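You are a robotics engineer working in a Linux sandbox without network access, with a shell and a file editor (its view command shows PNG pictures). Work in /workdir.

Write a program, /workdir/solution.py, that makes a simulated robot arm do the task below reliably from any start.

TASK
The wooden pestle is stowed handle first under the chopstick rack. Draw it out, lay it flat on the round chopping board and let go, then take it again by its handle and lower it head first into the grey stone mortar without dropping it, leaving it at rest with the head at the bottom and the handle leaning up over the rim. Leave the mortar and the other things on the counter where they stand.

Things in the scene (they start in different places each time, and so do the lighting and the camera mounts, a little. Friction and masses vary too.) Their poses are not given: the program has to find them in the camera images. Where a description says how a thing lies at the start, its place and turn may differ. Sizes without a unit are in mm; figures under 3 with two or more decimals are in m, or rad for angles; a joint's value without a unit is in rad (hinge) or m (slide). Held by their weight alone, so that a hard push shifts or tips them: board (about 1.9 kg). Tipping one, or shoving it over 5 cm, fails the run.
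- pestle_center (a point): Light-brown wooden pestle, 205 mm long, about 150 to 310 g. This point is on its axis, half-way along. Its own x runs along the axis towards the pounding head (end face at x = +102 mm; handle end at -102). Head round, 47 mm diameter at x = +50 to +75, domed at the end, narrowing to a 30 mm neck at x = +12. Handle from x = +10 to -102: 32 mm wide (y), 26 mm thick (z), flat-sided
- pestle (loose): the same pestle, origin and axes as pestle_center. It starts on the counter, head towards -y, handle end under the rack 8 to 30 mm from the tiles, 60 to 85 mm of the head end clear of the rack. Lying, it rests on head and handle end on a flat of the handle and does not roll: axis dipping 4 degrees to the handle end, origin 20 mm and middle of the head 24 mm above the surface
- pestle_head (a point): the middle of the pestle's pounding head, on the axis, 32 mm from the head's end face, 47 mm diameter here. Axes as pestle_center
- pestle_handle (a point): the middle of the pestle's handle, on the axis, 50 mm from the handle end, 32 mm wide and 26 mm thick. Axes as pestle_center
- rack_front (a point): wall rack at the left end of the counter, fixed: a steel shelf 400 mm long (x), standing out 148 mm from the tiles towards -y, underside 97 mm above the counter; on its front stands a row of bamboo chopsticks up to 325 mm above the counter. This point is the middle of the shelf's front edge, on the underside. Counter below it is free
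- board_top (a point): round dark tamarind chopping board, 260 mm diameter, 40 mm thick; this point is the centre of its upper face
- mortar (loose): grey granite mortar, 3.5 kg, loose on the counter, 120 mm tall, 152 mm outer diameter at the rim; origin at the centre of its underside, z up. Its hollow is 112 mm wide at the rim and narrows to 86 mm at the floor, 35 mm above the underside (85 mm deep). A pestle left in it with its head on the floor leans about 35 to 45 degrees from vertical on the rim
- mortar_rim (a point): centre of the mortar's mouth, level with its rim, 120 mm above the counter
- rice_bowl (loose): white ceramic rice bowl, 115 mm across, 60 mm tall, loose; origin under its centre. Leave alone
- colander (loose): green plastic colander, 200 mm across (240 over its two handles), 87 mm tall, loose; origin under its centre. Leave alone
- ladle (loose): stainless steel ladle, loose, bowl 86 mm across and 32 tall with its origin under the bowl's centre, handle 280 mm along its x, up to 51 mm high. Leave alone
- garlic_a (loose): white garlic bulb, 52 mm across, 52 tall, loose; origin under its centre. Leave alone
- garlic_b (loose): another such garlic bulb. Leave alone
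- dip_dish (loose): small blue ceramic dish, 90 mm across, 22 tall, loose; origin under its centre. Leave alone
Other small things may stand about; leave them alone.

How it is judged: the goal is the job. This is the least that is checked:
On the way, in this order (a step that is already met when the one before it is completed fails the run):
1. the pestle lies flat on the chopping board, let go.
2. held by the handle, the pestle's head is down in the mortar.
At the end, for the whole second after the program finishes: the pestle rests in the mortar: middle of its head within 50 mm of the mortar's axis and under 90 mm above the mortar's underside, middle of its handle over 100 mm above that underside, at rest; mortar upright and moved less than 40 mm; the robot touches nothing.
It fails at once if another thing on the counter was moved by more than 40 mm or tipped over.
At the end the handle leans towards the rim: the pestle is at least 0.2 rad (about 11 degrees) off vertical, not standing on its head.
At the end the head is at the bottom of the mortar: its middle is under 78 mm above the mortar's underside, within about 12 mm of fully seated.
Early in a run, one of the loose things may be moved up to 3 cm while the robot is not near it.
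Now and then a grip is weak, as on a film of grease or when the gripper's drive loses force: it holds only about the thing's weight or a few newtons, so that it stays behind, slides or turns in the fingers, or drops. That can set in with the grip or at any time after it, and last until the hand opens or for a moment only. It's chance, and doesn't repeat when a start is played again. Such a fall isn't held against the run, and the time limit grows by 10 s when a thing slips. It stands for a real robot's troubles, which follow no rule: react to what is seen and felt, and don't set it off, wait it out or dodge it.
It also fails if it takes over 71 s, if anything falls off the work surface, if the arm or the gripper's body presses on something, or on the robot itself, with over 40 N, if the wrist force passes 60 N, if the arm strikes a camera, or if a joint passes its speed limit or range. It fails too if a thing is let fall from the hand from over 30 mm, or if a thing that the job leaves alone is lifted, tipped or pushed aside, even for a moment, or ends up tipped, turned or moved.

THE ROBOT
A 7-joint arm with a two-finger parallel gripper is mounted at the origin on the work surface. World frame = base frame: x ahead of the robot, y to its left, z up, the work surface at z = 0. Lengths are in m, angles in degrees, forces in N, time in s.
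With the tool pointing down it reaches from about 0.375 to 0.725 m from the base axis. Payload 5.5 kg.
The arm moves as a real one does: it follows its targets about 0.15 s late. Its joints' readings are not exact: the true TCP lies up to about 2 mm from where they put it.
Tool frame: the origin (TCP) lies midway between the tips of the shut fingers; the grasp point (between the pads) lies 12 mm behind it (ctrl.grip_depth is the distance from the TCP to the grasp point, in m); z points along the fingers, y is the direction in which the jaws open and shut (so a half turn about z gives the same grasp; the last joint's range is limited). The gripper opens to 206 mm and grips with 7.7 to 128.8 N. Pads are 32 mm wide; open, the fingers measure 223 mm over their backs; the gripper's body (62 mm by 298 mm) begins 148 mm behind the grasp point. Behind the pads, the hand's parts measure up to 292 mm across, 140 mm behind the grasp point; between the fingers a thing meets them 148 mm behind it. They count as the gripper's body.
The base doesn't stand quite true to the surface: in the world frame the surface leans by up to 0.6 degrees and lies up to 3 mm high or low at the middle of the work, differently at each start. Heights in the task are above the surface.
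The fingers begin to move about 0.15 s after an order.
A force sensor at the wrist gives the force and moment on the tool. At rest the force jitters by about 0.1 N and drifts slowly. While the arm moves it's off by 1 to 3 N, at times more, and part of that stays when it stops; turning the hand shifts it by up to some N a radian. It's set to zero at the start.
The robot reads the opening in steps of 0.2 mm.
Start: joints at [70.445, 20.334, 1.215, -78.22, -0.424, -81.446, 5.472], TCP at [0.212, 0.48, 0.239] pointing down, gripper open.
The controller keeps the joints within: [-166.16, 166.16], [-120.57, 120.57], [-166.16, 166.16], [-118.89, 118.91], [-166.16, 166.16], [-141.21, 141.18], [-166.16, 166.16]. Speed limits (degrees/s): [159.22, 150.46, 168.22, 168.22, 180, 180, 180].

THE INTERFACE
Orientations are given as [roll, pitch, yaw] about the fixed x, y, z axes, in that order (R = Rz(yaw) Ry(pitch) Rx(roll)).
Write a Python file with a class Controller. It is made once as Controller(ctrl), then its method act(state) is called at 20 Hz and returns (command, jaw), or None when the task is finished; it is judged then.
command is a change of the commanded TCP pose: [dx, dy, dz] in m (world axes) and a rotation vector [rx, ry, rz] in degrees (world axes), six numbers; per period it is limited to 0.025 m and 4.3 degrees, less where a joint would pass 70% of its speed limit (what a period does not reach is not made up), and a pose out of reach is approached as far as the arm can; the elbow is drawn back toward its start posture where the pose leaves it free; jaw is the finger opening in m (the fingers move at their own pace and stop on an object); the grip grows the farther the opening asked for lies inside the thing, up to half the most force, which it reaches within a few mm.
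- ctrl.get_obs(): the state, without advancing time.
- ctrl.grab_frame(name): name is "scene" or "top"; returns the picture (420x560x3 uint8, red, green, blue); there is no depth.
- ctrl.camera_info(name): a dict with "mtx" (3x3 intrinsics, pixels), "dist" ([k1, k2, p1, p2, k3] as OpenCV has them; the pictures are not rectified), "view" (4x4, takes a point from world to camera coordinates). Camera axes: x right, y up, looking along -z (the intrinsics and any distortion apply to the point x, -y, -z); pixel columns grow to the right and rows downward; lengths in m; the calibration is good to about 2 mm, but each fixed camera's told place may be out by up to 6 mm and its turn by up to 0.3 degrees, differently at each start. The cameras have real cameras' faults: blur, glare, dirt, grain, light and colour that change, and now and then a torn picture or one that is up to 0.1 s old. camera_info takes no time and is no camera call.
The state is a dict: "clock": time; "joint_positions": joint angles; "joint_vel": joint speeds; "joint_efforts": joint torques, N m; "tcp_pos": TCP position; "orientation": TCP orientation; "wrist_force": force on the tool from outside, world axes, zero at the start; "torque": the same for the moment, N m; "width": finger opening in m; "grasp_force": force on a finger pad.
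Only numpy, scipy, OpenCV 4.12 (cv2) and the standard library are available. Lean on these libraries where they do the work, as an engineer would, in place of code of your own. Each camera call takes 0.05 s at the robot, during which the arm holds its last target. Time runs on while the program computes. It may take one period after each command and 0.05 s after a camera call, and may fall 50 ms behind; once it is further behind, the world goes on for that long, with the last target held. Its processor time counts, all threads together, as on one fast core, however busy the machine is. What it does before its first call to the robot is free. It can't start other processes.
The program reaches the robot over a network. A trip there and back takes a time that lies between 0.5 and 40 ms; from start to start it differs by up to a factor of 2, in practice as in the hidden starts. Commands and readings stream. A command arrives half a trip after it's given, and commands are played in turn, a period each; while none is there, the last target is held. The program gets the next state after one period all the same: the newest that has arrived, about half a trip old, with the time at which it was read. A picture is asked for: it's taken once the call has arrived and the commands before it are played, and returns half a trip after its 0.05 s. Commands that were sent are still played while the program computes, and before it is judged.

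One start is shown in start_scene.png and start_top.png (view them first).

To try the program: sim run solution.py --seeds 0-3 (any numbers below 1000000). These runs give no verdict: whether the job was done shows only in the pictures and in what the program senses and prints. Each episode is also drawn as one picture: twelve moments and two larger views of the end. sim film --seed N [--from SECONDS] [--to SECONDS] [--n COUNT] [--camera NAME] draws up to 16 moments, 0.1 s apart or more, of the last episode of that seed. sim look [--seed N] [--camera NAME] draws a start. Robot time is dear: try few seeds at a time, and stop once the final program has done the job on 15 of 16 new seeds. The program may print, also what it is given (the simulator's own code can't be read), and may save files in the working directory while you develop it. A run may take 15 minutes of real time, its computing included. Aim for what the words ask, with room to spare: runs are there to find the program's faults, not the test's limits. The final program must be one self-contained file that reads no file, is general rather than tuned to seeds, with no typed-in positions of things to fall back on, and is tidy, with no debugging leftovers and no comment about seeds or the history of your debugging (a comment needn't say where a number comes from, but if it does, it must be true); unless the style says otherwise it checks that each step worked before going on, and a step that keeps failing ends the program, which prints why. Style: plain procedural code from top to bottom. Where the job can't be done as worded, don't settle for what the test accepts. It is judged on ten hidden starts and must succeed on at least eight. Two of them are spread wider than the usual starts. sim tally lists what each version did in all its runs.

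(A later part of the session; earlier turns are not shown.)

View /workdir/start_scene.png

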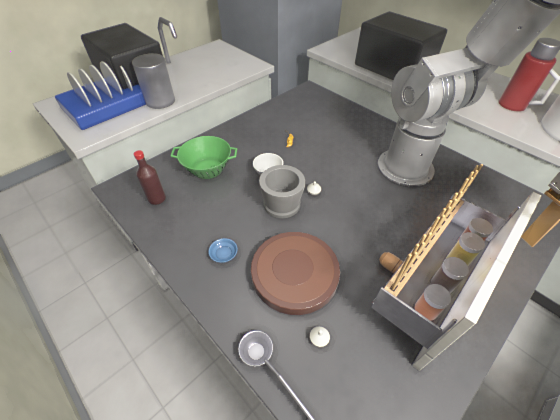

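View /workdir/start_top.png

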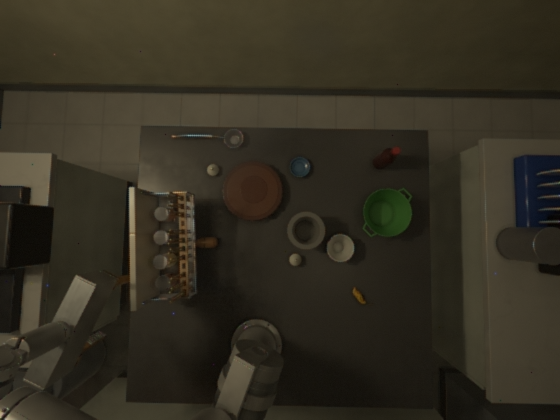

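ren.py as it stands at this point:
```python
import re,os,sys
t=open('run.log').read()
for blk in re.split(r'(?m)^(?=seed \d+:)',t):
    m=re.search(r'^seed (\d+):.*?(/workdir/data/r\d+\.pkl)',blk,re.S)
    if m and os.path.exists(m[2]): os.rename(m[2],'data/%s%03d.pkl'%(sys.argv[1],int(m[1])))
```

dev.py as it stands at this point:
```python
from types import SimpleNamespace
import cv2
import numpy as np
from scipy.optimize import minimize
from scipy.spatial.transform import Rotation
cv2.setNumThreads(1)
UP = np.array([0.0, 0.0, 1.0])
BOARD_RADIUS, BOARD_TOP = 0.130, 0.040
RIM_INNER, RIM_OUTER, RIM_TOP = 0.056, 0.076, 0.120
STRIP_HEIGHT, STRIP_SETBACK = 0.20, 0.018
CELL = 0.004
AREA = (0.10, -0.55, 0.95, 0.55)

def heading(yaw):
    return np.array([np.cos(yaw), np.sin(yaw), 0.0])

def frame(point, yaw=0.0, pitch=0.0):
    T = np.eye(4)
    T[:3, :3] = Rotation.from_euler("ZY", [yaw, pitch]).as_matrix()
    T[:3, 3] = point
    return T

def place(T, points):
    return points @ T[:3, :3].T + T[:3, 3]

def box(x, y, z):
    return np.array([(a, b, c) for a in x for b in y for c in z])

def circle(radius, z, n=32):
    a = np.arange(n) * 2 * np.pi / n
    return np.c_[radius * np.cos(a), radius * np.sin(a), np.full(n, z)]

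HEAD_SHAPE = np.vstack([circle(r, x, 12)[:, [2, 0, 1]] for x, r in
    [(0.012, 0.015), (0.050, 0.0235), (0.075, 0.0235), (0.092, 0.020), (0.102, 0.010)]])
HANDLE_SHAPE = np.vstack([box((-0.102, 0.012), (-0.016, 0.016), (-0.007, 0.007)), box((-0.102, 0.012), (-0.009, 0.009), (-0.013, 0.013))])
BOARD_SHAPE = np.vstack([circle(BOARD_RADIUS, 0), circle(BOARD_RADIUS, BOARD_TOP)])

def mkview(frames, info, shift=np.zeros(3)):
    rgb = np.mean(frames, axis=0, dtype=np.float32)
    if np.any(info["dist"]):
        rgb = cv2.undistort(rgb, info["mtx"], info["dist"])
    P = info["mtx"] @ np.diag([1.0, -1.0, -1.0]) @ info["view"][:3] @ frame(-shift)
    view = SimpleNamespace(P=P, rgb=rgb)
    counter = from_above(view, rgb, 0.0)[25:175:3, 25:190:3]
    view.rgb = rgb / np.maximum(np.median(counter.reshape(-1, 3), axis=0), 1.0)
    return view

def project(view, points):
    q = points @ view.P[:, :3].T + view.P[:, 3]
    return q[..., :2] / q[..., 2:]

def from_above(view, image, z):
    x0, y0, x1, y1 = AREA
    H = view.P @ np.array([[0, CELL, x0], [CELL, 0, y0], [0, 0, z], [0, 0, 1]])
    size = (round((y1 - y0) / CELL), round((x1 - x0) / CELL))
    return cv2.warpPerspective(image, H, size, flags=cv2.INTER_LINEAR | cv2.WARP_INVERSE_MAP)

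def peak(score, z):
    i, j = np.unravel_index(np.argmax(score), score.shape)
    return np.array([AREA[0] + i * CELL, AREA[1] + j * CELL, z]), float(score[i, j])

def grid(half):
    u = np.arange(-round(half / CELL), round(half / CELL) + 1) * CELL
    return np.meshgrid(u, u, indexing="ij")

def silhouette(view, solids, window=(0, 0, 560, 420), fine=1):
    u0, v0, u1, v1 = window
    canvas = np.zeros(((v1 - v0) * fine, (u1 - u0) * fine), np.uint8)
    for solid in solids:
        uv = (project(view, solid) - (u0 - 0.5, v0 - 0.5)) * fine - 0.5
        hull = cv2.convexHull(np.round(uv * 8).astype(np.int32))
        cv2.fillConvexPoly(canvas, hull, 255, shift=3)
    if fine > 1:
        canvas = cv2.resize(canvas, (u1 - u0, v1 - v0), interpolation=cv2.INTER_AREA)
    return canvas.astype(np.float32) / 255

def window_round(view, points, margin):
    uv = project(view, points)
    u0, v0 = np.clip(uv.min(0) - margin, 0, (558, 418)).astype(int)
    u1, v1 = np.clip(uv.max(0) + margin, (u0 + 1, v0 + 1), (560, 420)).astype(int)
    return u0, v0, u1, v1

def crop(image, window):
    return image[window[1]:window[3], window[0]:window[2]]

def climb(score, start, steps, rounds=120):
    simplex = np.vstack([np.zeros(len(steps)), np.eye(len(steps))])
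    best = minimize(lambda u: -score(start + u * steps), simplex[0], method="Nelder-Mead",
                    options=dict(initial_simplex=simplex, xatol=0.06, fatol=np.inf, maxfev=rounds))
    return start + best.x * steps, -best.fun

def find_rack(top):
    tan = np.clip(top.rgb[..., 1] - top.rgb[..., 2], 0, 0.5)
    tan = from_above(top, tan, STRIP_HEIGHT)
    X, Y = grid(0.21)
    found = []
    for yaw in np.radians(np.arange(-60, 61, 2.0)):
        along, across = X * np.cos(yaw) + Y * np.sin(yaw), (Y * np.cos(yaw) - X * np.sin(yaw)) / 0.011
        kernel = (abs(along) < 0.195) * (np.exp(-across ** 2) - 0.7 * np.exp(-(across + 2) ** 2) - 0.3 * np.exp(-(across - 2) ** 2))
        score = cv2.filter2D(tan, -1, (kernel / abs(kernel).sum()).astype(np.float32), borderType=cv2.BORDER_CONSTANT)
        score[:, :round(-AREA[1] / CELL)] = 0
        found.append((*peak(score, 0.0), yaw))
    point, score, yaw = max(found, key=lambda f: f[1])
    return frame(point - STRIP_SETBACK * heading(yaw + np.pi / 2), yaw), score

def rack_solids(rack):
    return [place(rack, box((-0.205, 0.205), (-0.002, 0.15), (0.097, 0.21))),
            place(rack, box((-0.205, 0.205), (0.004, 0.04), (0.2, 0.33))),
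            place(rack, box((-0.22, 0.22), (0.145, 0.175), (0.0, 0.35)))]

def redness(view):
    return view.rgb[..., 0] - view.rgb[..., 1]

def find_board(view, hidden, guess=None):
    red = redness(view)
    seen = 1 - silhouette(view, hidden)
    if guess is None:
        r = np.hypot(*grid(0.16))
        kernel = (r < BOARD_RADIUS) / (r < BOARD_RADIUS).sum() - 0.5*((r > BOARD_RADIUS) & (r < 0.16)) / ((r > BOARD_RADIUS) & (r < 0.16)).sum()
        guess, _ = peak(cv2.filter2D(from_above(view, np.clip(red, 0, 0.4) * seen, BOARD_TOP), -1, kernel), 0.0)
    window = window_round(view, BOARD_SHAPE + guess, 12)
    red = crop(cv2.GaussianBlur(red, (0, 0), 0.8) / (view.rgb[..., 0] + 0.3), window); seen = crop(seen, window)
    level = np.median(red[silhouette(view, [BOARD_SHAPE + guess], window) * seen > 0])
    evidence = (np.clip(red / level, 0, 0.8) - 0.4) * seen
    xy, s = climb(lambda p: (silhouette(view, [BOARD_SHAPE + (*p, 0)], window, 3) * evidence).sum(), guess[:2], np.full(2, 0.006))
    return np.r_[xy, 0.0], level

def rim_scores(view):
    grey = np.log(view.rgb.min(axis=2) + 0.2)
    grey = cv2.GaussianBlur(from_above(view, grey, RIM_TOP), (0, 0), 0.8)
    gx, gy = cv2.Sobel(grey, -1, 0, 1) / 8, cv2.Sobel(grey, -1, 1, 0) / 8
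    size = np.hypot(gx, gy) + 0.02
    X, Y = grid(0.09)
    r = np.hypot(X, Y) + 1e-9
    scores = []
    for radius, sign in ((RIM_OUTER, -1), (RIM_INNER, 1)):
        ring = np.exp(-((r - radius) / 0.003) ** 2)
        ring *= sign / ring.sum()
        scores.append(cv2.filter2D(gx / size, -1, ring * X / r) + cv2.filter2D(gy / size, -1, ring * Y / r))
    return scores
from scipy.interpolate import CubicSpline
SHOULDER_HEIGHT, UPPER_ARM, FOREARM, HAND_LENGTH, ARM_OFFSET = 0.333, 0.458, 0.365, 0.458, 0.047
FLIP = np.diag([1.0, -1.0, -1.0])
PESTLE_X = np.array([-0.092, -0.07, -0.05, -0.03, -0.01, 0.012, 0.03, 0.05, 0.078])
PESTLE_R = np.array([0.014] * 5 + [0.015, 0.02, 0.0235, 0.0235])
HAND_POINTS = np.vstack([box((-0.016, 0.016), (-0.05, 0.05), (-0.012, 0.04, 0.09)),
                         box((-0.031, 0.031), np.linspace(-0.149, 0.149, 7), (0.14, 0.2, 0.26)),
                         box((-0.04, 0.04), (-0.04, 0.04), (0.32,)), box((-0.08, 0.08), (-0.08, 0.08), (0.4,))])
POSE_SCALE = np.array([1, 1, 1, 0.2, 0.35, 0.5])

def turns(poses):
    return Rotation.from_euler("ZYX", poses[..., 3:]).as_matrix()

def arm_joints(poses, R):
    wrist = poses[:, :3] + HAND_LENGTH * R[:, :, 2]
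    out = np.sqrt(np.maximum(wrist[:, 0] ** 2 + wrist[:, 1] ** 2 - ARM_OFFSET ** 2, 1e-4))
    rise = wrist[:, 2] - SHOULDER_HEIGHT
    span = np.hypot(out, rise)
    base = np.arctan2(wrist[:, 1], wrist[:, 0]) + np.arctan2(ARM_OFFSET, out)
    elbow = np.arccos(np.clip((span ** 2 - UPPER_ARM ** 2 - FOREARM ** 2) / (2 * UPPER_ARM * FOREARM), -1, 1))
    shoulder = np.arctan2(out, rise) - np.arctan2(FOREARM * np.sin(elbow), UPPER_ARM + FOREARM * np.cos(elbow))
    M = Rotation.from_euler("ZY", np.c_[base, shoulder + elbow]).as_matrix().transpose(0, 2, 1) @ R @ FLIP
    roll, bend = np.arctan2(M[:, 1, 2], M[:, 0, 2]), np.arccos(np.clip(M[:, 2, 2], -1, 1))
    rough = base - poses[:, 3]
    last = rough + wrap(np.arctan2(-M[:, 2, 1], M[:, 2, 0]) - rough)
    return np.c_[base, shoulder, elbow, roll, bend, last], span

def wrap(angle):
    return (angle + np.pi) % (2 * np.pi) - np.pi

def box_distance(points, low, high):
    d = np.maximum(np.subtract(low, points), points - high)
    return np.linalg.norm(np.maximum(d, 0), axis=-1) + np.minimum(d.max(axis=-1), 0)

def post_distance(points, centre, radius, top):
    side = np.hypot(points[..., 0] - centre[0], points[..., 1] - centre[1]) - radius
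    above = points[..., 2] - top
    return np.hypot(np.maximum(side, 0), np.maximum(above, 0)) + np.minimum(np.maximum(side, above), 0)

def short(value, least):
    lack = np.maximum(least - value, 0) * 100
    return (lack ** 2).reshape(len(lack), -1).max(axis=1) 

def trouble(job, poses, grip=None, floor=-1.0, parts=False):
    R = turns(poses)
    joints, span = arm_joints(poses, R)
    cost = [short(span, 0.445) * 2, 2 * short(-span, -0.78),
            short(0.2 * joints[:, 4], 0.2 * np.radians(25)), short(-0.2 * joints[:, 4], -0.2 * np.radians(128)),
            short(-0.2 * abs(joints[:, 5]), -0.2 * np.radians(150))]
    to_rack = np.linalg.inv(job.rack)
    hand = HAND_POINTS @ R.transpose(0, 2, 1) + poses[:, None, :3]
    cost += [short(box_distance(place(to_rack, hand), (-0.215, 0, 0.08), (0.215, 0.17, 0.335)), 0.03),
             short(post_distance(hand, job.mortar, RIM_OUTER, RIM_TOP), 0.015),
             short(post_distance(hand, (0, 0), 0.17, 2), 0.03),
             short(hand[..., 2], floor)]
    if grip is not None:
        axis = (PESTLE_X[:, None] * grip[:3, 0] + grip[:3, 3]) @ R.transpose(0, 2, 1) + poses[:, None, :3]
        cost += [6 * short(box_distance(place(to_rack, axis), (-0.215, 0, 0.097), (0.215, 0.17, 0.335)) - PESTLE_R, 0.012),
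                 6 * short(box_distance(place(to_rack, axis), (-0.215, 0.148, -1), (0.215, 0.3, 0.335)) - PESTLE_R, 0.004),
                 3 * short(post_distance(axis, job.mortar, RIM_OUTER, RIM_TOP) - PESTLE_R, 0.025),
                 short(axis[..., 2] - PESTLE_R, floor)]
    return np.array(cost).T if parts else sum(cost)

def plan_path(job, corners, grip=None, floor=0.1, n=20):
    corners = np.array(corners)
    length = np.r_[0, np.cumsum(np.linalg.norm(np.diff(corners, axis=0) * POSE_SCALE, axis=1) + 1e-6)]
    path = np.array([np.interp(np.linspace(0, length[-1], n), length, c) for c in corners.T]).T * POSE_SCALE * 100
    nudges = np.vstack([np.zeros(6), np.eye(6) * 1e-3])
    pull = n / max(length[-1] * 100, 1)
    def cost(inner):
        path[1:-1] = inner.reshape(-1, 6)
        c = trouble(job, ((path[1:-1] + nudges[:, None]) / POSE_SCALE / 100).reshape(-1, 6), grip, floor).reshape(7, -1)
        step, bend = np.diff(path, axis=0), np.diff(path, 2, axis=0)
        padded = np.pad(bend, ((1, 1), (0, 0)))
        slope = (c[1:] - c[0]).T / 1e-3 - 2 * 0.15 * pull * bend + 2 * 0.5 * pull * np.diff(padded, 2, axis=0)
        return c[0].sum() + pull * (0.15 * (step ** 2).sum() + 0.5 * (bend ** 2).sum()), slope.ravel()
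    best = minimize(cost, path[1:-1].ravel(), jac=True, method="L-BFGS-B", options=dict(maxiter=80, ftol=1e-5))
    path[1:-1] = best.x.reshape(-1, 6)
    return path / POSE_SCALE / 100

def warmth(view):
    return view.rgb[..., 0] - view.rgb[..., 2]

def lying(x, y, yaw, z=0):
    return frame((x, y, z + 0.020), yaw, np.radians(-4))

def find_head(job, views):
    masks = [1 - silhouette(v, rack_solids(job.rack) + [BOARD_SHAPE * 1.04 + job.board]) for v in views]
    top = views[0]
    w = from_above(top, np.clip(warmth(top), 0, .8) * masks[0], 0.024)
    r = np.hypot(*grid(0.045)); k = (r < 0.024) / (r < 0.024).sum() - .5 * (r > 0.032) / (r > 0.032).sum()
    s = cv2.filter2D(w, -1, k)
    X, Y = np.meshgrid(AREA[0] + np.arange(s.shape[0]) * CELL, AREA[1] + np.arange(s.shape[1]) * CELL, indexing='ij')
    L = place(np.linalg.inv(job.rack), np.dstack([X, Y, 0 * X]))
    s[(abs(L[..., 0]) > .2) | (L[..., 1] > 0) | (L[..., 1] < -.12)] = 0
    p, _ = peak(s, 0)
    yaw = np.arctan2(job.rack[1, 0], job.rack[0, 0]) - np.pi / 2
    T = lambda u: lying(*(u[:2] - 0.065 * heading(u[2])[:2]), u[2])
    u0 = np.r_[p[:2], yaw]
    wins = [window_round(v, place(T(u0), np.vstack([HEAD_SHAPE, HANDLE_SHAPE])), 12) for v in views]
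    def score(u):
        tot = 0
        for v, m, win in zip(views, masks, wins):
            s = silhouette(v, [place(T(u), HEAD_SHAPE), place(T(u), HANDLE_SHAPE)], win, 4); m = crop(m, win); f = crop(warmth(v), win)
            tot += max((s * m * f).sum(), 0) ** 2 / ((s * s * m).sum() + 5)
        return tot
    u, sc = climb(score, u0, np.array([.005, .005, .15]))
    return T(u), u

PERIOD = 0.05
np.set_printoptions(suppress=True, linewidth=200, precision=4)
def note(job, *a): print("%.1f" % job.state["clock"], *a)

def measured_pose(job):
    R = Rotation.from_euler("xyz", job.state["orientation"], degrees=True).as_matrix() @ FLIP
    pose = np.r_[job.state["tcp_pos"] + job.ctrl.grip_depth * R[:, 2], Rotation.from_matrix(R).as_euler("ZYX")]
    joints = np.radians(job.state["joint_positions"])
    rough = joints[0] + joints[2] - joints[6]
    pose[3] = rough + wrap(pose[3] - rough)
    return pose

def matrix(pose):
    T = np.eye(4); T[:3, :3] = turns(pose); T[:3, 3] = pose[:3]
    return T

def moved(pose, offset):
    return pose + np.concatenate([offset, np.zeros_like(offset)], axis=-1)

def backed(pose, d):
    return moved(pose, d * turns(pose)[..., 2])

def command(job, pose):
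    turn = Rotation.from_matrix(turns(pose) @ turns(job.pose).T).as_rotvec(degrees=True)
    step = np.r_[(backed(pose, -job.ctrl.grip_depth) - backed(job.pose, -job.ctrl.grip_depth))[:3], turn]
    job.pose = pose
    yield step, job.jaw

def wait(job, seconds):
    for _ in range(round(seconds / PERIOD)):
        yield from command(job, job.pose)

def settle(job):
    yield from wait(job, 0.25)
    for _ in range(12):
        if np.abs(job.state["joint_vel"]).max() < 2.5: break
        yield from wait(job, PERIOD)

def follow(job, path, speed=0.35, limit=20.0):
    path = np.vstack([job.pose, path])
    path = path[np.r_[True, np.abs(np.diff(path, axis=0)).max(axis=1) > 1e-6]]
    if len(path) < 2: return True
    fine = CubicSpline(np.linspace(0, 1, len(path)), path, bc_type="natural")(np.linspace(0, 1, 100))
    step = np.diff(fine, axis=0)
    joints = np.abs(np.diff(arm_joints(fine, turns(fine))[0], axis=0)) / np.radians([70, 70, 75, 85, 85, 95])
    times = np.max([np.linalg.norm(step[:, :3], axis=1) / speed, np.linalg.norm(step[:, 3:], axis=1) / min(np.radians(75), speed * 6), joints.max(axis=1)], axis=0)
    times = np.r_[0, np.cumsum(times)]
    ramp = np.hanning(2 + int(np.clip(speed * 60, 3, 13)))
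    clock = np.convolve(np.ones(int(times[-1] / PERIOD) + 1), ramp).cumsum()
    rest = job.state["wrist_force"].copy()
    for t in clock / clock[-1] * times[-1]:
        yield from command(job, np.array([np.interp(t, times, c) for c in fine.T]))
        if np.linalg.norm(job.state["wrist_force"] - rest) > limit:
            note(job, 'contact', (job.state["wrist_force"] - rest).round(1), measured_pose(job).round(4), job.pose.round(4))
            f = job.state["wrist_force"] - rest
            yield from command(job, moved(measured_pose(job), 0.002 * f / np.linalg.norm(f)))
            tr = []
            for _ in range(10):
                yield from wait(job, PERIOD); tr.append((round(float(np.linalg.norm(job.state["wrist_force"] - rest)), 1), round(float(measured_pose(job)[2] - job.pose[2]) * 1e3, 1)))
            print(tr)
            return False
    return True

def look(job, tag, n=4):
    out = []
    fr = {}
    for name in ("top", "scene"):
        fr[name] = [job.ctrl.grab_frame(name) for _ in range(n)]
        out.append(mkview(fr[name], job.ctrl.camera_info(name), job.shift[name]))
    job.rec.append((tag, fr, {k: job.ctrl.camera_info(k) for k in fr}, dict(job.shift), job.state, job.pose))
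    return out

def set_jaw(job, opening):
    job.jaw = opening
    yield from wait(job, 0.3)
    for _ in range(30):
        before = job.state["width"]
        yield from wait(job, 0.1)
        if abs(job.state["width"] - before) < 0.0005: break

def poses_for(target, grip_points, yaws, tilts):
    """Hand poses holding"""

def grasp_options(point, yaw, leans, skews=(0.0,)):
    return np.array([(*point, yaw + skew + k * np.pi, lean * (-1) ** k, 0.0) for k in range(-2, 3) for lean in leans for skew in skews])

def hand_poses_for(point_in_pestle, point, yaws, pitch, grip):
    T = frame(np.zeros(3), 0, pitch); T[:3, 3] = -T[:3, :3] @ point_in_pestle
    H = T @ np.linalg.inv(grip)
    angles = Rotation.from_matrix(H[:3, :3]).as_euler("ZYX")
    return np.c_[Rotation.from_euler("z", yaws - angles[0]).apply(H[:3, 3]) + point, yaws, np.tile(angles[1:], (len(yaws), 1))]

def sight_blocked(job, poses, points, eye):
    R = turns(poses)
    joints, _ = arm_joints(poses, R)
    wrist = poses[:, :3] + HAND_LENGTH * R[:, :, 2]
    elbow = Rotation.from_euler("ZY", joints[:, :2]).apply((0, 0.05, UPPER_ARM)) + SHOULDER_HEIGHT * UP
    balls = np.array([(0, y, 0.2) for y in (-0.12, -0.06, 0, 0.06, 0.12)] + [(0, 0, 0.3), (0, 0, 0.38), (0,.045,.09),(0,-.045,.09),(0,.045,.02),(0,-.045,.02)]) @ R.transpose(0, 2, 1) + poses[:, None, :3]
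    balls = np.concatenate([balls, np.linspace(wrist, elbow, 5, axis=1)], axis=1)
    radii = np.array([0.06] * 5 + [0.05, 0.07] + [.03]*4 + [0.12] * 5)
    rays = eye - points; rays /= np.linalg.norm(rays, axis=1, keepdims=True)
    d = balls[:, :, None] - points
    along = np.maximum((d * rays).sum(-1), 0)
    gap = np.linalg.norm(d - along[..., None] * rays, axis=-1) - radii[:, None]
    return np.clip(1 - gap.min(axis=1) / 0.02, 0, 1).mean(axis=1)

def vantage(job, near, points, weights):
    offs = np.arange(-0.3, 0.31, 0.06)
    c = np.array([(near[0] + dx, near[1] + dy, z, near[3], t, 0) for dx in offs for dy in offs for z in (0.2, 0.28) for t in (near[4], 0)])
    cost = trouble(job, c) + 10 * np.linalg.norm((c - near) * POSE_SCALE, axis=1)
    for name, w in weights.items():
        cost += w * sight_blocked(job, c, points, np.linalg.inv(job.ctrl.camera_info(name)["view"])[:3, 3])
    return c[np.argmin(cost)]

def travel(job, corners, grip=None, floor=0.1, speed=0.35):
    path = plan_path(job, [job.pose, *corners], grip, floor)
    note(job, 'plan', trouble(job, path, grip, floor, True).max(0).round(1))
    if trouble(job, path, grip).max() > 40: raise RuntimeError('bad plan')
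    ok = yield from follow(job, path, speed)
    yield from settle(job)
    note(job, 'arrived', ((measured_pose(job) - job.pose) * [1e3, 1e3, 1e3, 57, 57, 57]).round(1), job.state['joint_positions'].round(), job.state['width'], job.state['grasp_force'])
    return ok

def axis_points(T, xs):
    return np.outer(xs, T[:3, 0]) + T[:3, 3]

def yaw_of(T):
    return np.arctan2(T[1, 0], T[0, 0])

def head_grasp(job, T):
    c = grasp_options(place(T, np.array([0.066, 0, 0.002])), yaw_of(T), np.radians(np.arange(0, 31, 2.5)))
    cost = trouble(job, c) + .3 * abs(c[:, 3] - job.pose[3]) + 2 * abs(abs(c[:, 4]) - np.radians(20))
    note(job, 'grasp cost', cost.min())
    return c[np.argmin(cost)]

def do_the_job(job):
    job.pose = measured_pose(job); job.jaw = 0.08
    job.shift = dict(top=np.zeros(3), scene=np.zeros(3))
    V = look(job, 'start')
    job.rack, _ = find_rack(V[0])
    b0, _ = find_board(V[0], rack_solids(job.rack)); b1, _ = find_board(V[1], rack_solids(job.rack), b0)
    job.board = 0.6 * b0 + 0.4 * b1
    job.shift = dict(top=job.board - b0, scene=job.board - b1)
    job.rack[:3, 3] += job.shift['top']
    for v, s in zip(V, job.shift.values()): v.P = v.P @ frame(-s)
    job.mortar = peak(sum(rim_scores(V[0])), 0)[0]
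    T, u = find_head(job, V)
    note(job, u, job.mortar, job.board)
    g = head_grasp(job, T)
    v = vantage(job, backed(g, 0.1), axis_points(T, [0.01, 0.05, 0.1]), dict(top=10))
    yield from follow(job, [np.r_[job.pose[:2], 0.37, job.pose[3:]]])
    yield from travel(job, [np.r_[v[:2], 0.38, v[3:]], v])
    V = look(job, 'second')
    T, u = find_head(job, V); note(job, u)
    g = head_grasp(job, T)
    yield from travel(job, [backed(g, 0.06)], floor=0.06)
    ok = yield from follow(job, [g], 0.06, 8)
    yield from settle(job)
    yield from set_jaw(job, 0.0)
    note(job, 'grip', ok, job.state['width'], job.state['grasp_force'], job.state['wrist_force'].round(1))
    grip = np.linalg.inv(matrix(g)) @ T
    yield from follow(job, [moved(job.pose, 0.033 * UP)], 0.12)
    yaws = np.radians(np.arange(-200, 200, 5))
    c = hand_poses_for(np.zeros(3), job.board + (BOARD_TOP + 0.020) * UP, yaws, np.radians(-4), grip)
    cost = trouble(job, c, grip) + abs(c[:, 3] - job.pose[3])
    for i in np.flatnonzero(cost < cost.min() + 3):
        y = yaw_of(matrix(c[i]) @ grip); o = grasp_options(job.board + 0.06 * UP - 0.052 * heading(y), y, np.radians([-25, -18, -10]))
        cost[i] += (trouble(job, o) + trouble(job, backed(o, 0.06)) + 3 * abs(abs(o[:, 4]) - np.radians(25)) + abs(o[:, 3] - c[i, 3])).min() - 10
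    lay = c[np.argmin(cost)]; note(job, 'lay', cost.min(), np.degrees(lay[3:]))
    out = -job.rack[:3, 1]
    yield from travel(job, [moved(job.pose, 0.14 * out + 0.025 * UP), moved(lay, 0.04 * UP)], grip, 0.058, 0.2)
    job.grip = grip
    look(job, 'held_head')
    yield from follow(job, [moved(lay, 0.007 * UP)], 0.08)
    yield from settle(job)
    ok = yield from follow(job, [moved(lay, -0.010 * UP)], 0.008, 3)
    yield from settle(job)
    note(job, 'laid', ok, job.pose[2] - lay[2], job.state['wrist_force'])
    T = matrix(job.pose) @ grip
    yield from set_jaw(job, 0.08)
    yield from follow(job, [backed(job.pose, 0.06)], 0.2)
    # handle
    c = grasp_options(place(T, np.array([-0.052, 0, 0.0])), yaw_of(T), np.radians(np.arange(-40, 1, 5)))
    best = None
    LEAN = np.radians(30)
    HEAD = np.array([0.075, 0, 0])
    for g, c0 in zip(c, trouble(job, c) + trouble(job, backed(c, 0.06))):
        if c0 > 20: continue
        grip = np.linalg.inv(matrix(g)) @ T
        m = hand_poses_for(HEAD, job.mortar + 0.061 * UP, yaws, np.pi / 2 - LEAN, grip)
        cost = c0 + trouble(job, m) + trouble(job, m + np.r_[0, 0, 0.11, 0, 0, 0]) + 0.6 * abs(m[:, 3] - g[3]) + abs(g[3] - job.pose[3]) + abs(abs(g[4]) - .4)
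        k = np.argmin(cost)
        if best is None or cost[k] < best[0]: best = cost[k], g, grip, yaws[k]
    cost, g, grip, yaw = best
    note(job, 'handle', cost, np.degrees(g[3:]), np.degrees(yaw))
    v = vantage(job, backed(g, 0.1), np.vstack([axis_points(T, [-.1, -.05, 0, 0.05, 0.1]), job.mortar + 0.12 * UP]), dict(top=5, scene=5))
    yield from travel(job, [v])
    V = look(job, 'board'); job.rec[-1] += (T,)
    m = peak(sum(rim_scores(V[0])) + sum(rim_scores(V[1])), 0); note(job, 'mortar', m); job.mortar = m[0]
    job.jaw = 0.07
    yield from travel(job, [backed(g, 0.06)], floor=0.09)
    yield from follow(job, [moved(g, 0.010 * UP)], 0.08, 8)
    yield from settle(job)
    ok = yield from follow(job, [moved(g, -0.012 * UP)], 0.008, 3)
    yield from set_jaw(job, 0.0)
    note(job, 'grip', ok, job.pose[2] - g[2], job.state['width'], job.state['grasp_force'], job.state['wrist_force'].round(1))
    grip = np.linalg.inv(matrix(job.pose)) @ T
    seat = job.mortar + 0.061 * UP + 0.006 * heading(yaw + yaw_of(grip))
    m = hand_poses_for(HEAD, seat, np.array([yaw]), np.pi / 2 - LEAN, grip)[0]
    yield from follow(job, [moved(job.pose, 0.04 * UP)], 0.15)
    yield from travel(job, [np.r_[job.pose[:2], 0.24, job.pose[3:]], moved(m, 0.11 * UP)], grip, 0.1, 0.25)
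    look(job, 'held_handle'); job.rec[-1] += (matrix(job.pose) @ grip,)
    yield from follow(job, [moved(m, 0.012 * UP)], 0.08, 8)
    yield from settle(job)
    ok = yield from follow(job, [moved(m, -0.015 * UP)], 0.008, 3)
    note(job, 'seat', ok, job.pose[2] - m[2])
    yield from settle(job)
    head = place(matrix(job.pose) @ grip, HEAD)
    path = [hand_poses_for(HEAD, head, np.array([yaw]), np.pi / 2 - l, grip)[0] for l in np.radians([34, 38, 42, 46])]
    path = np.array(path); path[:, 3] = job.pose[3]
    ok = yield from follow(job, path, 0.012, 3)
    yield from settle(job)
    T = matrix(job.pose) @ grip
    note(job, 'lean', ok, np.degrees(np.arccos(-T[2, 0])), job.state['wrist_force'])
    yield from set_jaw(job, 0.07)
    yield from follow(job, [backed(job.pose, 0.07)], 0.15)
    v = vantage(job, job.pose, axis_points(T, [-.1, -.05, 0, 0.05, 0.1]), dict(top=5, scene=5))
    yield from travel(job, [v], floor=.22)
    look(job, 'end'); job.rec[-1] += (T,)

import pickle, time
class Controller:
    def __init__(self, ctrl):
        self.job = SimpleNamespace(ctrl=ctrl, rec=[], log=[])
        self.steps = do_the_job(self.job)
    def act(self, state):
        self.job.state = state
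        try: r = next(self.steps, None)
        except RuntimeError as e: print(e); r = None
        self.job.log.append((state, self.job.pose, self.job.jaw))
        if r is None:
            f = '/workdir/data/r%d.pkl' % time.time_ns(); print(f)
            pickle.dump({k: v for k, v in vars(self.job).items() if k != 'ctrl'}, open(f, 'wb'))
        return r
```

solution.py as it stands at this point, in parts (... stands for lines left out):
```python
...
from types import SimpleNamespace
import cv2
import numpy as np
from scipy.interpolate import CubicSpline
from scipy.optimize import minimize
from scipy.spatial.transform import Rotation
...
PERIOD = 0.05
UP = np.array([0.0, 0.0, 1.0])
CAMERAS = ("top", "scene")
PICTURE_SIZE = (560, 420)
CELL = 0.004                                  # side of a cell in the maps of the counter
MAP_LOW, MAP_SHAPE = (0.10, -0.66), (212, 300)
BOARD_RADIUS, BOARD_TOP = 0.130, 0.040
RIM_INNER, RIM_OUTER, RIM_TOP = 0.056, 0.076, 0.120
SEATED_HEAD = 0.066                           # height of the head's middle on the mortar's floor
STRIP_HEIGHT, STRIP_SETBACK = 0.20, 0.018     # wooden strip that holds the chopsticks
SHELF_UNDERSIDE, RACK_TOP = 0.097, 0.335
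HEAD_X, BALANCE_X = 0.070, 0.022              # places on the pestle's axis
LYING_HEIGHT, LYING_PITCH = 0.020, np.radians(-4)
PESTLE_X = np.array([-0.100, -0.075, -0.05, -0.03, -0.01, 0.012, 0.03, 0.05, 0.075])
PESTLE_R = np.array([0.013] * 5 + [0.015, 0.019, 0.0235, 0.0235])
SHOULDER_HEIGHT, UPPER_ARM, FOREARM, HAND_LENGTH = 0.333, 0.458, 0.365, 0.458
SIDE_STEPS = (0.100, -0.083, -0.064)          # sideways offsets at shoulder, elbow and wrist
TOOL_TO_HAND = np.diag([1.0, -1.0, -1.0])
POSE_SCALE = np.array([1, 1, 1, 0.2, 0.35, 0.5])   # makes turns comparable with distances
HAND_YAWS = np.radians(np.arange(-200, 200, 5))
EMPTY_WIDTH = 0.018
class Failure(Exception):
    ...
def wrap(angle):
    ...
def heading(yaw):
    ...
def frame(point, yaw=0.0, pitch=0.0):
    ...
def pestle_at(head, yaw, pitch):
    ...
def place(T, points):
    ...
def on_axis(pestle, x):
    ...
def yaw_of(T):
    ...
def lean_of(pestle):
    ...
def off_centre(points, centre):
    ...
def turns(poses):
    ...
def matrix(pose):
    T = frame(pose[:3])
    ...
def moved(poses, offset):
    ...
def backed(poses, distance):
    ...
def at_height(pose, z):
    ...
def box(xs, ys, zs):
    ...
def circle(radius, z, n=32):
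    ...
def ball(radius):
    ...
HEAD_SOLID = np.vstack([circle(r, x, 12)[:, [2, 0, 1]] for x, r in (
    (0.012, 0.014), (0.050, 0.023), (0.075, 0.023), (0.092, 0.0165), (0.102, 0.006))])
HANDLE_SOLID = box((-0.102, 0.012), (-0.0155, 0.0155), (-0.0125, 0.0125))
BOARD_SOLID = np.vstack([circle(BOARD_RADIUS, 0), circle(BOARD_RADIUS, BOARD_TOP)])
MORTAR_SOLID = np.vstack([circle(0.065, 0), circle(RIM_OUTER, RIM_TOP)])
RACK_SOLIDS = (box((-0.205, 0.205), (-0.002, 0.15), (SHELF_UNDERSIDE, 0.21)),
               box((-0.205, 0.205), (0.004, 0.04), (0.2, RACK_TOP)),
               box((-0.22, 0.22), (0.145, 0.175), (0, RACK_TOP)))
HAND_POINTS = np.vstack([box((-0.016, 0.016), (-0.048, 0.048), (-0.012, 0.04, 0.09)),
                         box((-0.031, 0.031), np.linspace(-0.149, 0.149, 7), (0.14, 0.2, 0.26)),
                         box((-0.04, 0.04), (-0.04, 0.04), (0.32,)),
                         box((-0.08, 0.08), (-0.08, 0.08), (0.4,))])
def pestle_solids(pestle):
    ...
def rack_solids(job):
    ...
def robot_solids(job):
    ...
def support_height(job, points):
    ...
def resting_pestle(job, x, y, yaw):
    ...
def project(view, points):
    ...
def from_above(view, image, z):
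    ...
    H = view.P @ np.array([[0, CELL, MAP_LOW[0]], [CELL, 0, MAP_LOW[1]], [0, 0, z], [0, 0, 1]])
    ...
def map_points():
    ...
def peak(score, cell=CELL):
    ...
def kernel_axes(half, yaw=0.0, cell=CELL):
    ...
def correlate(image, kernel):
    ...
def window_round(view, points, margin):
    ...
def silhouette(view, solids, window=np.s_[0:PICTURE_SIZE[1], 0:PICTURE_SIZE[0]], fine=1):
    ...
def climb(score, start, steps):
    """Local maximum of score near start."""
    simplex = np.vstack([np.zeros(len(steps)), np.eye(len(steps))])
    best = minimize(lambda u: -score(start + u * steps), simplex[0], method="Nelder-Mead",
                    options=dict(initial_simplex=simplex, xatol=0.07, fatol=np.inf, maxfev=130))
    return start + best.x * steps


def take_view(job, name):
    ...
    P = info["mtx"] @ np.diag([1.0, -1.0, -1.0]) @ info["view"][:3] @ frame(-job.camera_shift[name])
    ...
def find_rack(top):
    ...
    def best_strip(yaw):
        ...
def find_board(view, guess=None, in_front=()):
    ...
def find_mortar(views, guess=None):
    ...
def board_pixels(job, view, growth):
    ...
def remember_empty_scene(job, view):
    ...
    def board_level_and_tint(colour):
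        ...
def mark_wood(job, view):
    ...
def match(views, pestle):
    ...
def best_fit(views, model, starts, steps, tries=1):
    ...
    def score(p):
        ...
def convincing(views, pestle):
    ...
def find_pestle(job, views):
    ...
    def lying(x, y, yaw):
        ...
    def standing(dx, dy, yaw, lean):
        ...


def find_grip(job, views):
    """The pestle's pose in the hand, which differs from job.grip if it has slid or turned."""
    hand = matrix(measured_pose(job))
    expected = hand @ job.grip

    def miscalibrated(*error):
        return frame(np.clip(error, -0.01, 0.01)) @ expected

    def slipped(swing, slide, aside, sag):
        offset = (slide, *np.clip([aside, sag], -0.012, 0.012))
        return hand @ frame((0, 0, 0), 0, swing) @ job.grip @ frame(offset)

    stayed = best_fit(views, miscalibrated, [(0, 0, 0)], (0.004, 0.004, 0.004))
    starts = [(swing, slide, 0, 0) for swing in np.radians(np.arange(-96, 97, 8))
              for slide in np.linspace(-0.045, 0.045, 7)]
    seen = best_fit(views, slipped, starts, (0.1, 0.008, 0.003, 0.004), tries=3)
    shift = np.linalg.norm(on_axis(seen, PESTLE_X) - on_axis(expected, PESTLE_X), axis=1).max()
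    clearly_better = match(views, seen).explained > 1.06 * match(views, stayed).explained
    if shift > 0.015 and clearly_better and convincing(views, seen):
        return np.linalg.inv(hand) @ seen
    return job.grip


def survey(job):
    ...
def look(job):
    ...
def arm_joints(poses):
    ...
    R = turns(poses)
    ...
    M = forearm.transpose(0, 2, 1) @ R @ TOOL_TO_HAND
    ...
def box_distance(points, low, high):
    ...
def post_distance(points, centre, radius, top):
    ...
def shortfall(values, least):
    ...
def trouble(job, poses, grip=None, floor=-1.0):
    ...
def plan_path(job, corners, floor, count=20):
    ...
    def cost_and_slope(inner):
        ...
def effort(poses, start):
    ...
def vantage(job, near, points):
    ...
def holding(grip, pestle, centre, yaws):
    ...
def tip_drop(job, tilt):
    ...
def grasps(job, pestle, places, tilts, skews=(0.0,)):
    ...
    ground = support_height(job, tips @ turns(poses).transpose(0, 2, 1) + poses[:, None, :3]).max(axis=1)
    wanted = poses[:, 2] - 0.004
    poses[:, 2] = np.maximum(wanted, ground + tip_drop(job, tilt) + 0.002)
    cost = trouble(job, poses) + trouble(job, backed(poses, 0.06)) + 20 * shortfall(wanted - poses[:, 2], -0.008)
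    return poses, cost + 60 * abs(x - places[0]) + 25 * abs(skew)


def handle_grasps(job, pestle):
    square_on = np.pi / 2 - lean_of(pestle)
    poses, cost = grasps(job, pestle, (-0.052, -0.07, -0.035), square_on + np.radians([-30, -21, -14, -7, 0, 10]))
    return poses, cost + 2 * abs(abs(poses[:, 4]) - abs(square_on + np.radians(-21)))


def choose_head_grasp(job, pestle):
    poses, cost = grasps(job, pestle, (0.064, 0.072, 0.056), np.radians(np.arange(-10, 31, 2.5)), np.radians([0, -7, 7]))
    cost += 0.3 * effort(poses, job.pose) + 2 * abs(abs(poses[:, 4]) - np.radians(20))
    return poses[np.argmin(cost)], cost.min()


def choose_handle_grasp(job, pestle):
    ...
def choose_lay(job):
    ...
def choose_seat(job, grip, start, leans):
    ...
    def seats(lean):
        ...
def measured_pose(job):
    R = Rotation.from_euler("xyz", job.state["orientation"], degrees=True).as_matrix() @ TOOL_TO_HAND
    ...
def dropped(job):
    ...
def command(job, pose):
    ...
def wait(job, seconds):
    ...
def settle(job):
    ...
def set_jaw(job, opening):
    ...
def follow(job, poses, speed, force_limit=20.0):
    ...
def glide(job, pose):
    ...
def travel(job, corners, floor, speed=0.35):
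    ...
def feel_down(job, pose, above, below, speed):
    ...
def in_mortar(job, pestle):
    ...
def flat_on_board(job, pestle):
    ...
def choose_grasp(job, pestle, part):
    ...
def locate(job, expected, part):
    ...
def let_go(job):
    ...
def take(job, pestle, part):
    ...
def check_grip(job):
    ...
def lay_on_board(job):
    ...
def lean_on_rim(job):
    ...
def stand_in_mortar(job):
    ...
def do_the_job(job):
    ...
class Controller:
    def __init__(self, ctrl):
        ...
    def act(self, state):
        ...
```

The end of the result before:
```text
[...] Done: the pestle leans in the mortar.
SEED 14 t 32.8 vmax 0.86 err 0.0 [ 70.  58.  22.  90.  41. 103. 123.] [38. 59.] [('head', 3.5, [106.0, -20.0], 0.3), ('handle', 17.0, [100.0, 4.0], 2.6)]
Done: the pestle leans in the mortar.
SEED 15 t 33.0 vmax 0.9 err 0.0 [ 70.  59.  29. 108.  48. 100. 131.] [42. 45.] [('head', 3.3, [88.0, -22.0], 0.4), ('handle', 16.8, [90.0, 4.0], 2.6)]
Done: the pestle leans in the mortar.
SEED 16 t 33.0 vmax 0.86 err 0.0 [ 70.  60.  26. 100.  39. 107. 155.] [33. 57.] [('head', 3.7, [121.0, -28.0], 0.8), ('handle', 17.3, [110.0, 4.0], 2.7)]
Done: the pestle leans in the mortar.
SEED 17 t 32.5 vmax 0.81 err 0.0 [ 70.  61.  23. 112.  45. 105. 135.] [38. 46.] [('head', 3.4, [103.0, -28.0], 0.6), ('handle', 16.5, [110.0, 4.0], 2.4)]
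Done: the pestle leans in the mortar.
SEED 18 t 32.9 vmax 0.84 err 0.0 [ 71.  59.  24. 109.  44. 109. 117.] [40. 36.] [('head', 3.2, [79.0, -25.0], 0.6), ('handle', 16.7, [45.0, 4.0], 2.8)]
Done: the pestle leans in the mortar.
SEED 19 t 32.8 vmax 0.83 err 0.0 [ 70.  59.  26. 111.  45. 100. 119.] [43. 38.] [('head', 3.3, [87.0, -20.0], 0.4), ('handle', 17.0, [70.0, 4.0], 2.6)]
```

```bash
cd /workdir; python3 - <<'E'
s=open('solution.py').read()
def sub(a,b,new):
    global s
    i=s.index(a);j=s.index(b,i);s=s[:i]+new+s[j:]
sub("    def miscalibrated","    shift = np.linalg.norm(on_axis(seen",'''    def miscalibrated(dx, dy, dz, skew):
        turned = hand @ frame((0, 0, 0), np.clip(skew, -0.12, 0.12)) @ job.grip
        return frame(np.clip([dx, dy, dz], -0.01, 0.01)) @ turned

    def slipped(swing, slide, aside, sag, skew):
        offset = (slide, *np.clip([aside, sag], -0.012, 0.012))
        return hand @ frame((0, 0, 0), np.clip(skew, -0.12, 0.12), swing) @ job.grip @ frame(offset)

    def possible(start):
        axis = on_axis(slipped(*start), PESTLE_X)
        return (axis[:, 2] > support_height(job, axis)).all()

    stayed = best_fit(views, miscalibrated, [(0, 0, 0, 0)], (0.004, 0.004, 0.004, 0.04))
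    starts = [(swing, slide, 0, 0, 0) for swing in np.radians(np.arange(-96, 97, 8))
              for slide in np.linspace(-0.045, 0.045, 7)]
    seen = best_fit(views, slipped, [*filter(possible, starts), (0, 0, 0, 0, 0)], (0.1, 0.008, 0.003, 0.004, 0.04), tries=3)
''')
s=s.replace("maxfev=130","maxfev=40 * len(steps)")
sub("def handle_grasps","def choose_head_grasp",'''def handle_grasps(job, pestle):
    """Grasps on the handle. Leaning back from the head spares the hand a steep tilt at the mortar."""
    square_on = np.pi / 2 - lean_of(pestle)
    poses, cost = grasps(job, pestle, (-0.052, -0.07, -0.035), square_on + np.radians([-28, -20, -13, -6, 0, 10]))
    return poses, cost + 8 * abs(turns(poses)[:, :, 2] @ pestle[:3, 0] + np.sin(np.radians(20)))


''')
open('solution.py','w').write(s)
E
python3 t3.py | grep -A1 unchanged;python3 mock2.py 0 2 10 11 16 19| grep SEED
cat > hooks.py <<'E'

# ---- development hooks
import pickle as _pk, time as _tm, os as _os
np.set_printoptions(suppress=True, linewidth=200, precision=3)
_REC = []; _LOG = []
def _n(job, *a): print("%.1f" % job.state["clock"], *a)
def _d(T): return None if T is None else (on_axis(T, HEAD_X), round(np.degrees(yaw_of(T))), round(np.degrees(lean_of(T))))
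_tv = take_view
def take_view(job, name):
    class Spy:
        grip_depth = job.ctrl.grip_depth
        def __init__(s, c): s.c = c; s.f = []
        def camera_info(s, n): return s.c.camera_info(n)
        def grab_frame(s, n): s.f.append(s.c.grab_frame(n)); return s.f[-1]
    c = job.ctrl; job.ctrl = Spy(c); v = _tv(job, name); fr = job.ctrl.f; job.ctrl = c
    if name == 'top': _REC.append(dict(fr={}, info={}, st=job.state, grip=job.grip))
    _REC[-1]['fr'][name] = fr; _REC[-1]['info'][name] = c.camera_info(name)
    return v
_fp = find_pestle
def find_pestle(job, views):
    T = _fp(job, views); m = None if T is None else match(views, T)
    _n(job, 'see', _d(T), m and (round(m.area), round(float(m.filled), 2)), 'B', job.board[:2], 'M', job.mortar[:2]); return T
_fg = find_grip
def find_grip(job, views):
    g = _fg(job, views); H = matrix(measured_pose(job))
    _n(job, 'inhand', 'same' if g is job.grip else ('CHANGED', _d(H @ job.grip), _d(H @ g)), round(job.state['width'], 4), round(job.state['grasp_force']), 'B', job.board[:2], 'M', job.mortar[:2]); return g
_fo = follow
def follow(job, poses, speed, force_limit=20.0):
    ok = yield from _fo(job, poses, speed, force_limit)
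    if not ok:
        H = matrix(measured_pose(job))
        _n(job, 'stop', 'DROPPED' if dropped(job) else job.push.round(1), 'lim', force_limit, 'z', round(job.pose[2], 4), '' if job.grip is None else _d(H @ job.grip), job.state['wrist_force'].round(1))
    return ok
_tk = take
def take(job, pestle, part):
    r = yield from _tk(job, pestle, part)
    _n(job, 'take', part, r, np.degrees(job.pose[3:5]).round(), round(job.state['width'], 4), round(job.state['grasp_force']), job.state['joint_positions'].round()); return r
_lg = let_go
def let_go(job):
    _n(job, 'letgo', _d(matrix(measured_pose(job)) @ job.grip), np.degrees(job.pose[3:5]).round(), round(job.state['width'], 4), round(job.state['grasp_force']))
    return (yield from _lg(job))
_act = Controller.act
def _a(self, state):
    r = _act(self, state); job = self.job
    if r is not None: r = _meddle(job, r)
    _LOG.append((state, job.pose, job.jaw))
    if r is None or (state['clock'] > 69 and not hasattr(self, 'saved')):
        self.saved = 1
        f = '/workdir/data/r%d.pkl' % _tm.time_ns(); print(f); _pk.dump(dict(rec=_REC, log=_LOG), open(f, 'wb'))
    return r
Controller.act = _a
def _meddle(job, r): return r
E
cat solution.py hooks.py > dev.py; sim run dev.py --seeds 0,1,3,4 | tee run.log; python3 ren.py b
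```

```text
  unchanged True (array([ 0.465, -0.032,  0.105]), -125, 94, 1240, 707, np.float32(0.89))
data/a002.pkl held_head (array([ 0.466, -0.029,  0.111]), -125, 107, 1308, 686, np.float32(0.92)) [0.52  0.035 0.   ] [ 0.524 -0.296  0.   ] 1.03
--
  unchanged True (array([ 0.522, -0.301,  0.175]), -125, 30, 1067, 398, np.float32(0.95))
data/a002.pkl held_handle (array([ 0.525, -0.302,  0.167]), -124, 30, 1171, 407, np.float32(0.99)) [0.52  0.035 0.   ] [ 0.524 -0.292  0.   ] 0.42
--
  unchanged True (array([ 0.633, -0.084,  0.105]), -95, 94, 1709, 1143, np.float32(0.89))
data/a009.pkl held_head (array([ 0.634, -0.092,  0.106]), -96, 92, 1828, 1089, np.float32(0.95)) [ 0.657 -0.007  0.   ] [ 0.324 -0.3    0.   ] 0.32
--
  unchanged True (array([ 0.324, -0.305,  0.175]), -95, 30, 755, 336, np.float32(0.92))
data/a009.pkl held_handle (array([ 0.333, -0.303,  0.168]), -90, 29, 924, 382, np.float32(0.98)) [ 0.657 -0.007  0.   ] [ 0.324 -0.3    0.   ] 0.36
--
  unchanged True (array([ 0.492, -0.058,  0.105]), -135, 94, 1638, 729, np.float32(0.85))
data/a011.pkl held_head (array([ 0.489, -0.061,  0.107]), -138, 93, 2112, 700, np.float32(0.99)) [0.533 0.017 0.   ] [ 0.584 -0.388  0.   ] 0.37
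--
  unchanged True (array([ 0.582, -0.392,  0.175]), -135, 30, 977, 305, np.float32(0.99))
data/a011.pkl held_handle (array([ 0.585, -0.385,  0.18 ]), -138, 29, 1011, 323, np.float32(0.99)) [0.533 0.017 0.   ] [ 0.584 -0.388  0.   ] 0.35
SEED 0 t 32.7 vmax 0.7 err 0.0 [ 70.  59.  24. 111.  38. 110. 123.] [43. 32.] [('head', 3.2, [74.0, -22.0], 2.1), ('handle', 16.8, [90.0, 4.0], 4.7)]
SEED 2 t 31.7 vmax 0.8 err 0.0 [ 70.  81.  74. 112.  23. 100.  77.] [60. 17.] [('head', 2.6, [49.0, -12.0], 1.6), ('handle', 15.3, [-45.0, 4.0], 5.1)]
SEED 10 t 32.5 vmax 0.7 err 0.0 [ 70.  57.  24. 110.  32. 129. 142.] [48. 47.] [('head', 3.6, [108.0, -20.0], 0.5), ('handle', 16.6, [110.0, 4.0], 4.4)]
SEED 11 t 32.0 vmax 0.8 err 0.0 [ 72.  45.  30. 112.  85. 100. 127.] [60. 37.] [('head', 2.7, [52.0, -5.0], 6.4), ('handle', 15.1, [-15.0, 4.0], 5.1)]
SEED 16 t 33.0 vmax 0.86 err 0.0 [ 70.  60.  26. 100.  39. 107. 155.] [33. 57.] [('head', 3.7, [121.0, -28.0], 0.8), ('handle', 17.3, [110.0, 4.0], 4.7)]
SEED 19 t 32.8 vmax 0.83 err 0.0 [ 70.  59.  26. 111.  45. 100. 119.] [43. 38.] [('head', 3.3, [87.0, -20.0], 0.4), ('handle', 17.0, [70.0, 4.0], 4.6)]
seed 0: ran (42.02 s, 3.91 s of it while the program computed)
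  peaks (forces smoothed over 0.04 s; joint_speed as a share of its limit): {'wrist_N': 11.69, 'joint_speed': 0.51}
  printed:
    0.1 see (array([0.445, 0.311, 0.025]), -105, 94) (608, 0.99) B [0.68  0.009] M [ 0.58  -0.228]
    6.4 see (array([0.446, 0.311, 0.025]), -106, 94) (575, 0.96) B [ 0.683 -0.009] M [ 0.58  -0.232]
    11.2 take head None [ 74. -22.] 0.0456 64 [  28.   28.   -5. -110.   38.  -33.  -82.]
    15.8 inhand same 0.0456 64 B [ 0.683 -0.009] M [ 0.58  -0.232]
    19.0 stop [-0.1 -0.1  1. ] lim 3.0 z 0.0651 (array([ 0.683, -0.079,  0.067]), -90, 94) [-2.7 -0.4  0.7]
    19.0 letgo (array([ 0.683, -0.079,  0.067]), -90, 94) [ 90. -23.] 0.0456 64
    22.3 see (array([ 0.683, -0.08 ,  0.065]), -91, 94) (1346, 0.89) B [ 0.683 -0.009] M [ 0.58  -0.232]
    27.2 take handle None [89. 24.] 0.0319 69 [ 21.  55.   1. -57. -24. -79. -60.]
    30.7 inhand same 0.0317 64 B [ 0.683 -0.009] M [ 0.58  -0.228]
    35.0 stop [0.  0.1 1. ] lim 3.0 z 0.1798 (array([ 0.579, -0.231,  0.068]), -100, 30) [-1.1 -1.2  4.1]
    37.0 stop [-0.3 -0.9  0.4] lim 3.6 z 0.1709 (array([ 0.578, -0.238,  0.076]), -100, 40) [-1.3 -1.   1.7]
    37.0 letgo (array([ 0.578, -0.238,  0.076]), -100, 40) [ 80. -31.] 0.0317 64
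    39.9 see (array([ 0.577, -0.245,  0.066]), -100, 43) (581, 0.93) B [ 0.683 -0.009] M [ 0.58  -0.228]
    Done: the pestle leans in the mortar.
    /workdir/data/r1799224905422133234.pkl
seed 1: ran (40.68 s, 3.88 s of it while the program computed)
  peaks (forces smoothed over 0.04 s; joint_speed as a share of its limit): {'wrist_N': 10.41, 'joint_speed': 0.6}
  printed:
    0.1 see (array([0.491, 0.235, 0.025]), -105, 94) (186, 1.0) B [ 0.426 -0.143] M [ 0.48 -0.46]
    6.1 see (array([0.491, 0.235, 0.025]), -106, 94) (186, 0.99) B [ 0.448 -0.153] M [ 0.48 -0.46]
    11.3 take head None [ 74. -20.] 0.0458 64 [  18.   30.   -2. -106.   30.  -38.  -82.]
    15.7 inhand same 0.0458 64 B [ 0.448 -0.153] M [ 0.48 -0.46]
    18.8 stop [-0.2 -0.   1. ] lim 3.0 z 0.0657 (array([ 0.413, -0.213,  0.07 ]), -120, 94) [-1.1 -0.7 -3.1]
    18.8 letgo (array([ 0.413, -0.213,  0.07 ]), -120, 94) [ 60. -20.] 0.0458 64
    22.8 see (array([ 0.412, -0.212,  0.065]), -118, 94) (1040, 0.97) B [ 0.448 -0.153] M [ 0.48 -0.46]
    27.7 take handle None [62. 24.] 0.0319 64 [ 13.  37.  -4. -94. -18. -65. -42.]
    31.4 inhand same 0.0319 64 B [ 0.448 -0.153] M [ 0.484 -0.46 ]
    35.4 stop [0.1 0.1 1. ] lim 3.0 z 0.1818 (array([ 0.481, -0.462,  0.07 ]), -135, 30) [-2.2 -2.6 -0.6]
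    36.0 stop [-0.1  0.2 -1. ] lim 3.6 z 0.1755 (array([ 0.48 , -0.461,  0.07 ]), -135, 30) [-3.5 -3.4  1.3]
    36.0 letgo (array([ 0.48 , -0.461,  0.07 ]), -135, 30) [ 45. -40.] 0.0319 64
    38.6 see (array([ 0.467, -0.478,  0.066]), -136, 44) (501, 0.95) B [ 0.448 -0.153] M [ 0.484 -0.46 ]
    Done: the pestle leans in the mortar.
    /workdir/data/r1799224896392398181.pkl
seed 3: ran (42.15 s, 4.07 s of it while the program computed)
  peaks (forces smoothed over 0.04 s; joint_speed as a share of its limit): {'wrist_N': 13.98, 'joint_speed': 0.47}
  printed:
    0.1 see (array([0.473, 0.208, 0.025]), -88, 94) (408, 0.99) B [ 0.512 -0.041] M [ 0.372 -0.232]
    5.8 see (array([0.473, 0.207, 0.025]), -86, 94) (455, 0.99) B [ 0.533 -0.05 ] M [ 0.372 -0.232]
    11.2 take head None [ 94. -20.] 0.0456 64 [  11.   31.    1. -102.   27.  -47. -101.]
    14.7 inhand same 0.0456 64 B [ 0.533 -0.05 ] M [ 0.372 -0.232]
    17.9 stop [ 0.  -0.2  1. ] lim 3.0 z 0.0643 (array([ 0.527, -0.119,  0.064]), -95, 94) [1.6 0.  7.9]
    17.9 letgo (array([ 0.527, -0.119,  0.064]), -95, 94) [ 85. -20.] 0.0456 64
    21.8 see (array([ 0.53 , -0.117,  0.065]), -95, 94) (1219, 0.95) B [ 0.533 -0.05 ] M [ 0.372 -0.236]
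    26.5 take handle None [85. 24.] 0.0319 64 [ 26.  40.  -5. -88. -20. -64. -52.]
    30.1 inhand same 0.0319 64 B [ 0.533 -0.05 ] M [ 0.372 -0.228]
    36.2 stop [0.1 0.2 1. ] lim 3.0 z 0.1724 (array([ 0.37 , -0.231,  0.062]), -105, 30) [-0.3 -0.8 -1.1]
    37.1 stop [-0.2 -0.7  0.7] lim 3.6 z 0.1744 (array([ 0.371, -0.236,  0.07 ]), -105, 32) [ 0.6 -0.9 -1.2]
    37.1 letgo (array([ 0.371, -0.236,  0.07 ]), -105, 32) [ 75. -38.] 0.0319 64
    39.8 see (array([ 0.36 , -0.248,  0.066]), -116, 43) (513, 0.93) B [ 0.533 -0.05 ] M [ 0.372 -0.232]
    Done: the pestle leans in the mortar.
    /workdir/data/r1799224895389681251.pkl
seed 4: ran (41.74 s, 4.34 s of it while the program computed)
  peaks (forces smoothed over 0.04 s; joint_speed as a share of its limit): {'wrist_N': 9.55, 'joint_speed': 0.58}
  printed:
    0.1 see (array([0.566, 0.199, 0.025]), -69, 94) (334, 0.98) B [ 0.462 -0.046] M [ 0.596 -0.276]
    6.7 see (array([0.566, 0.199, 0.025]), -69, 94) (299, 0.98) B [ 0.48  -0.054] M [ 0.596 -0.276]
    12.4 take head None [111. -30.] 0.0458 64 [  -5.   46.   13.  -76.   21.  -68. -115.]
    15.7 inhand same 0.0458 64 B [ 0.48  -0.054] M [ 0.596 -0.276]
    18.6 stop [ 0.1 -0.3  1. ] lim 3.0 z 0.0655 (array([ 0.498, -0.121,  0.067]), -75, 94) [ 1.1 -1.7 -3.4]
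    18.6 letgo (array([ 0.498, -0.121,  0.067]), -75, 94) [105. -30.] 0.0458 64
    22.5 see (array([ 0.495, -0.122,  0.065]), -77, 94) (1127, 0.97) B [ 0.48  -0.054] M [ 0.596 -0.276]
    26.8 stop [-0.2  0.1  1. ] lim 3.0 z 0.0643  [ 1.4 -0.2  0.6]
    27.2 take handle None [103.  24.] 0.0319 64 [  36.   30.  -11. -111.  -24.  -48.  -60.]
    30.8 inhand same 0.0317 64 B [ 0.48  -0.054] M [ 0.596 -0.272]
    34.7 stop [-0.1  0.1  1. ] lim 3.0 z 0.1872 (array([ 0.594, -0.276,  0.074]), -115, 30) [-0.1 -0.8 -3.9]
    36.7 stop [-0.  -0.5  0.9] lim 3.6 z 0.1804 (array([ 0.594, -0.28 ,  0.082]), -115, 40) [-0.5 -0.7 -3.3]
    36.7 letgo (array([ 0.594, -0.28 ,  0.082]), -115, 40) [ 65. -30.] 0.0317 64
    39.4 see (array([ 0.586, -0.293,  0.066]), -112, 44) (522, 0.91) B [ 0.48  -0.054] M [ 0.596 -0.272]
    Done: the pestle leans in the mortar.
    /workdir/data/r1799224894581886249.pkl
seed 0 drawn, picture: /workdir/pics/film_32_0.png
seed 1 drawn, picture: /workdir/pics/film_32_1.png
seed 3 drawn, picture: /workdir/pics/film_32_3.png
seed 4 drawn, picture: /workdir/pics/film_32_4.png
4 run
```

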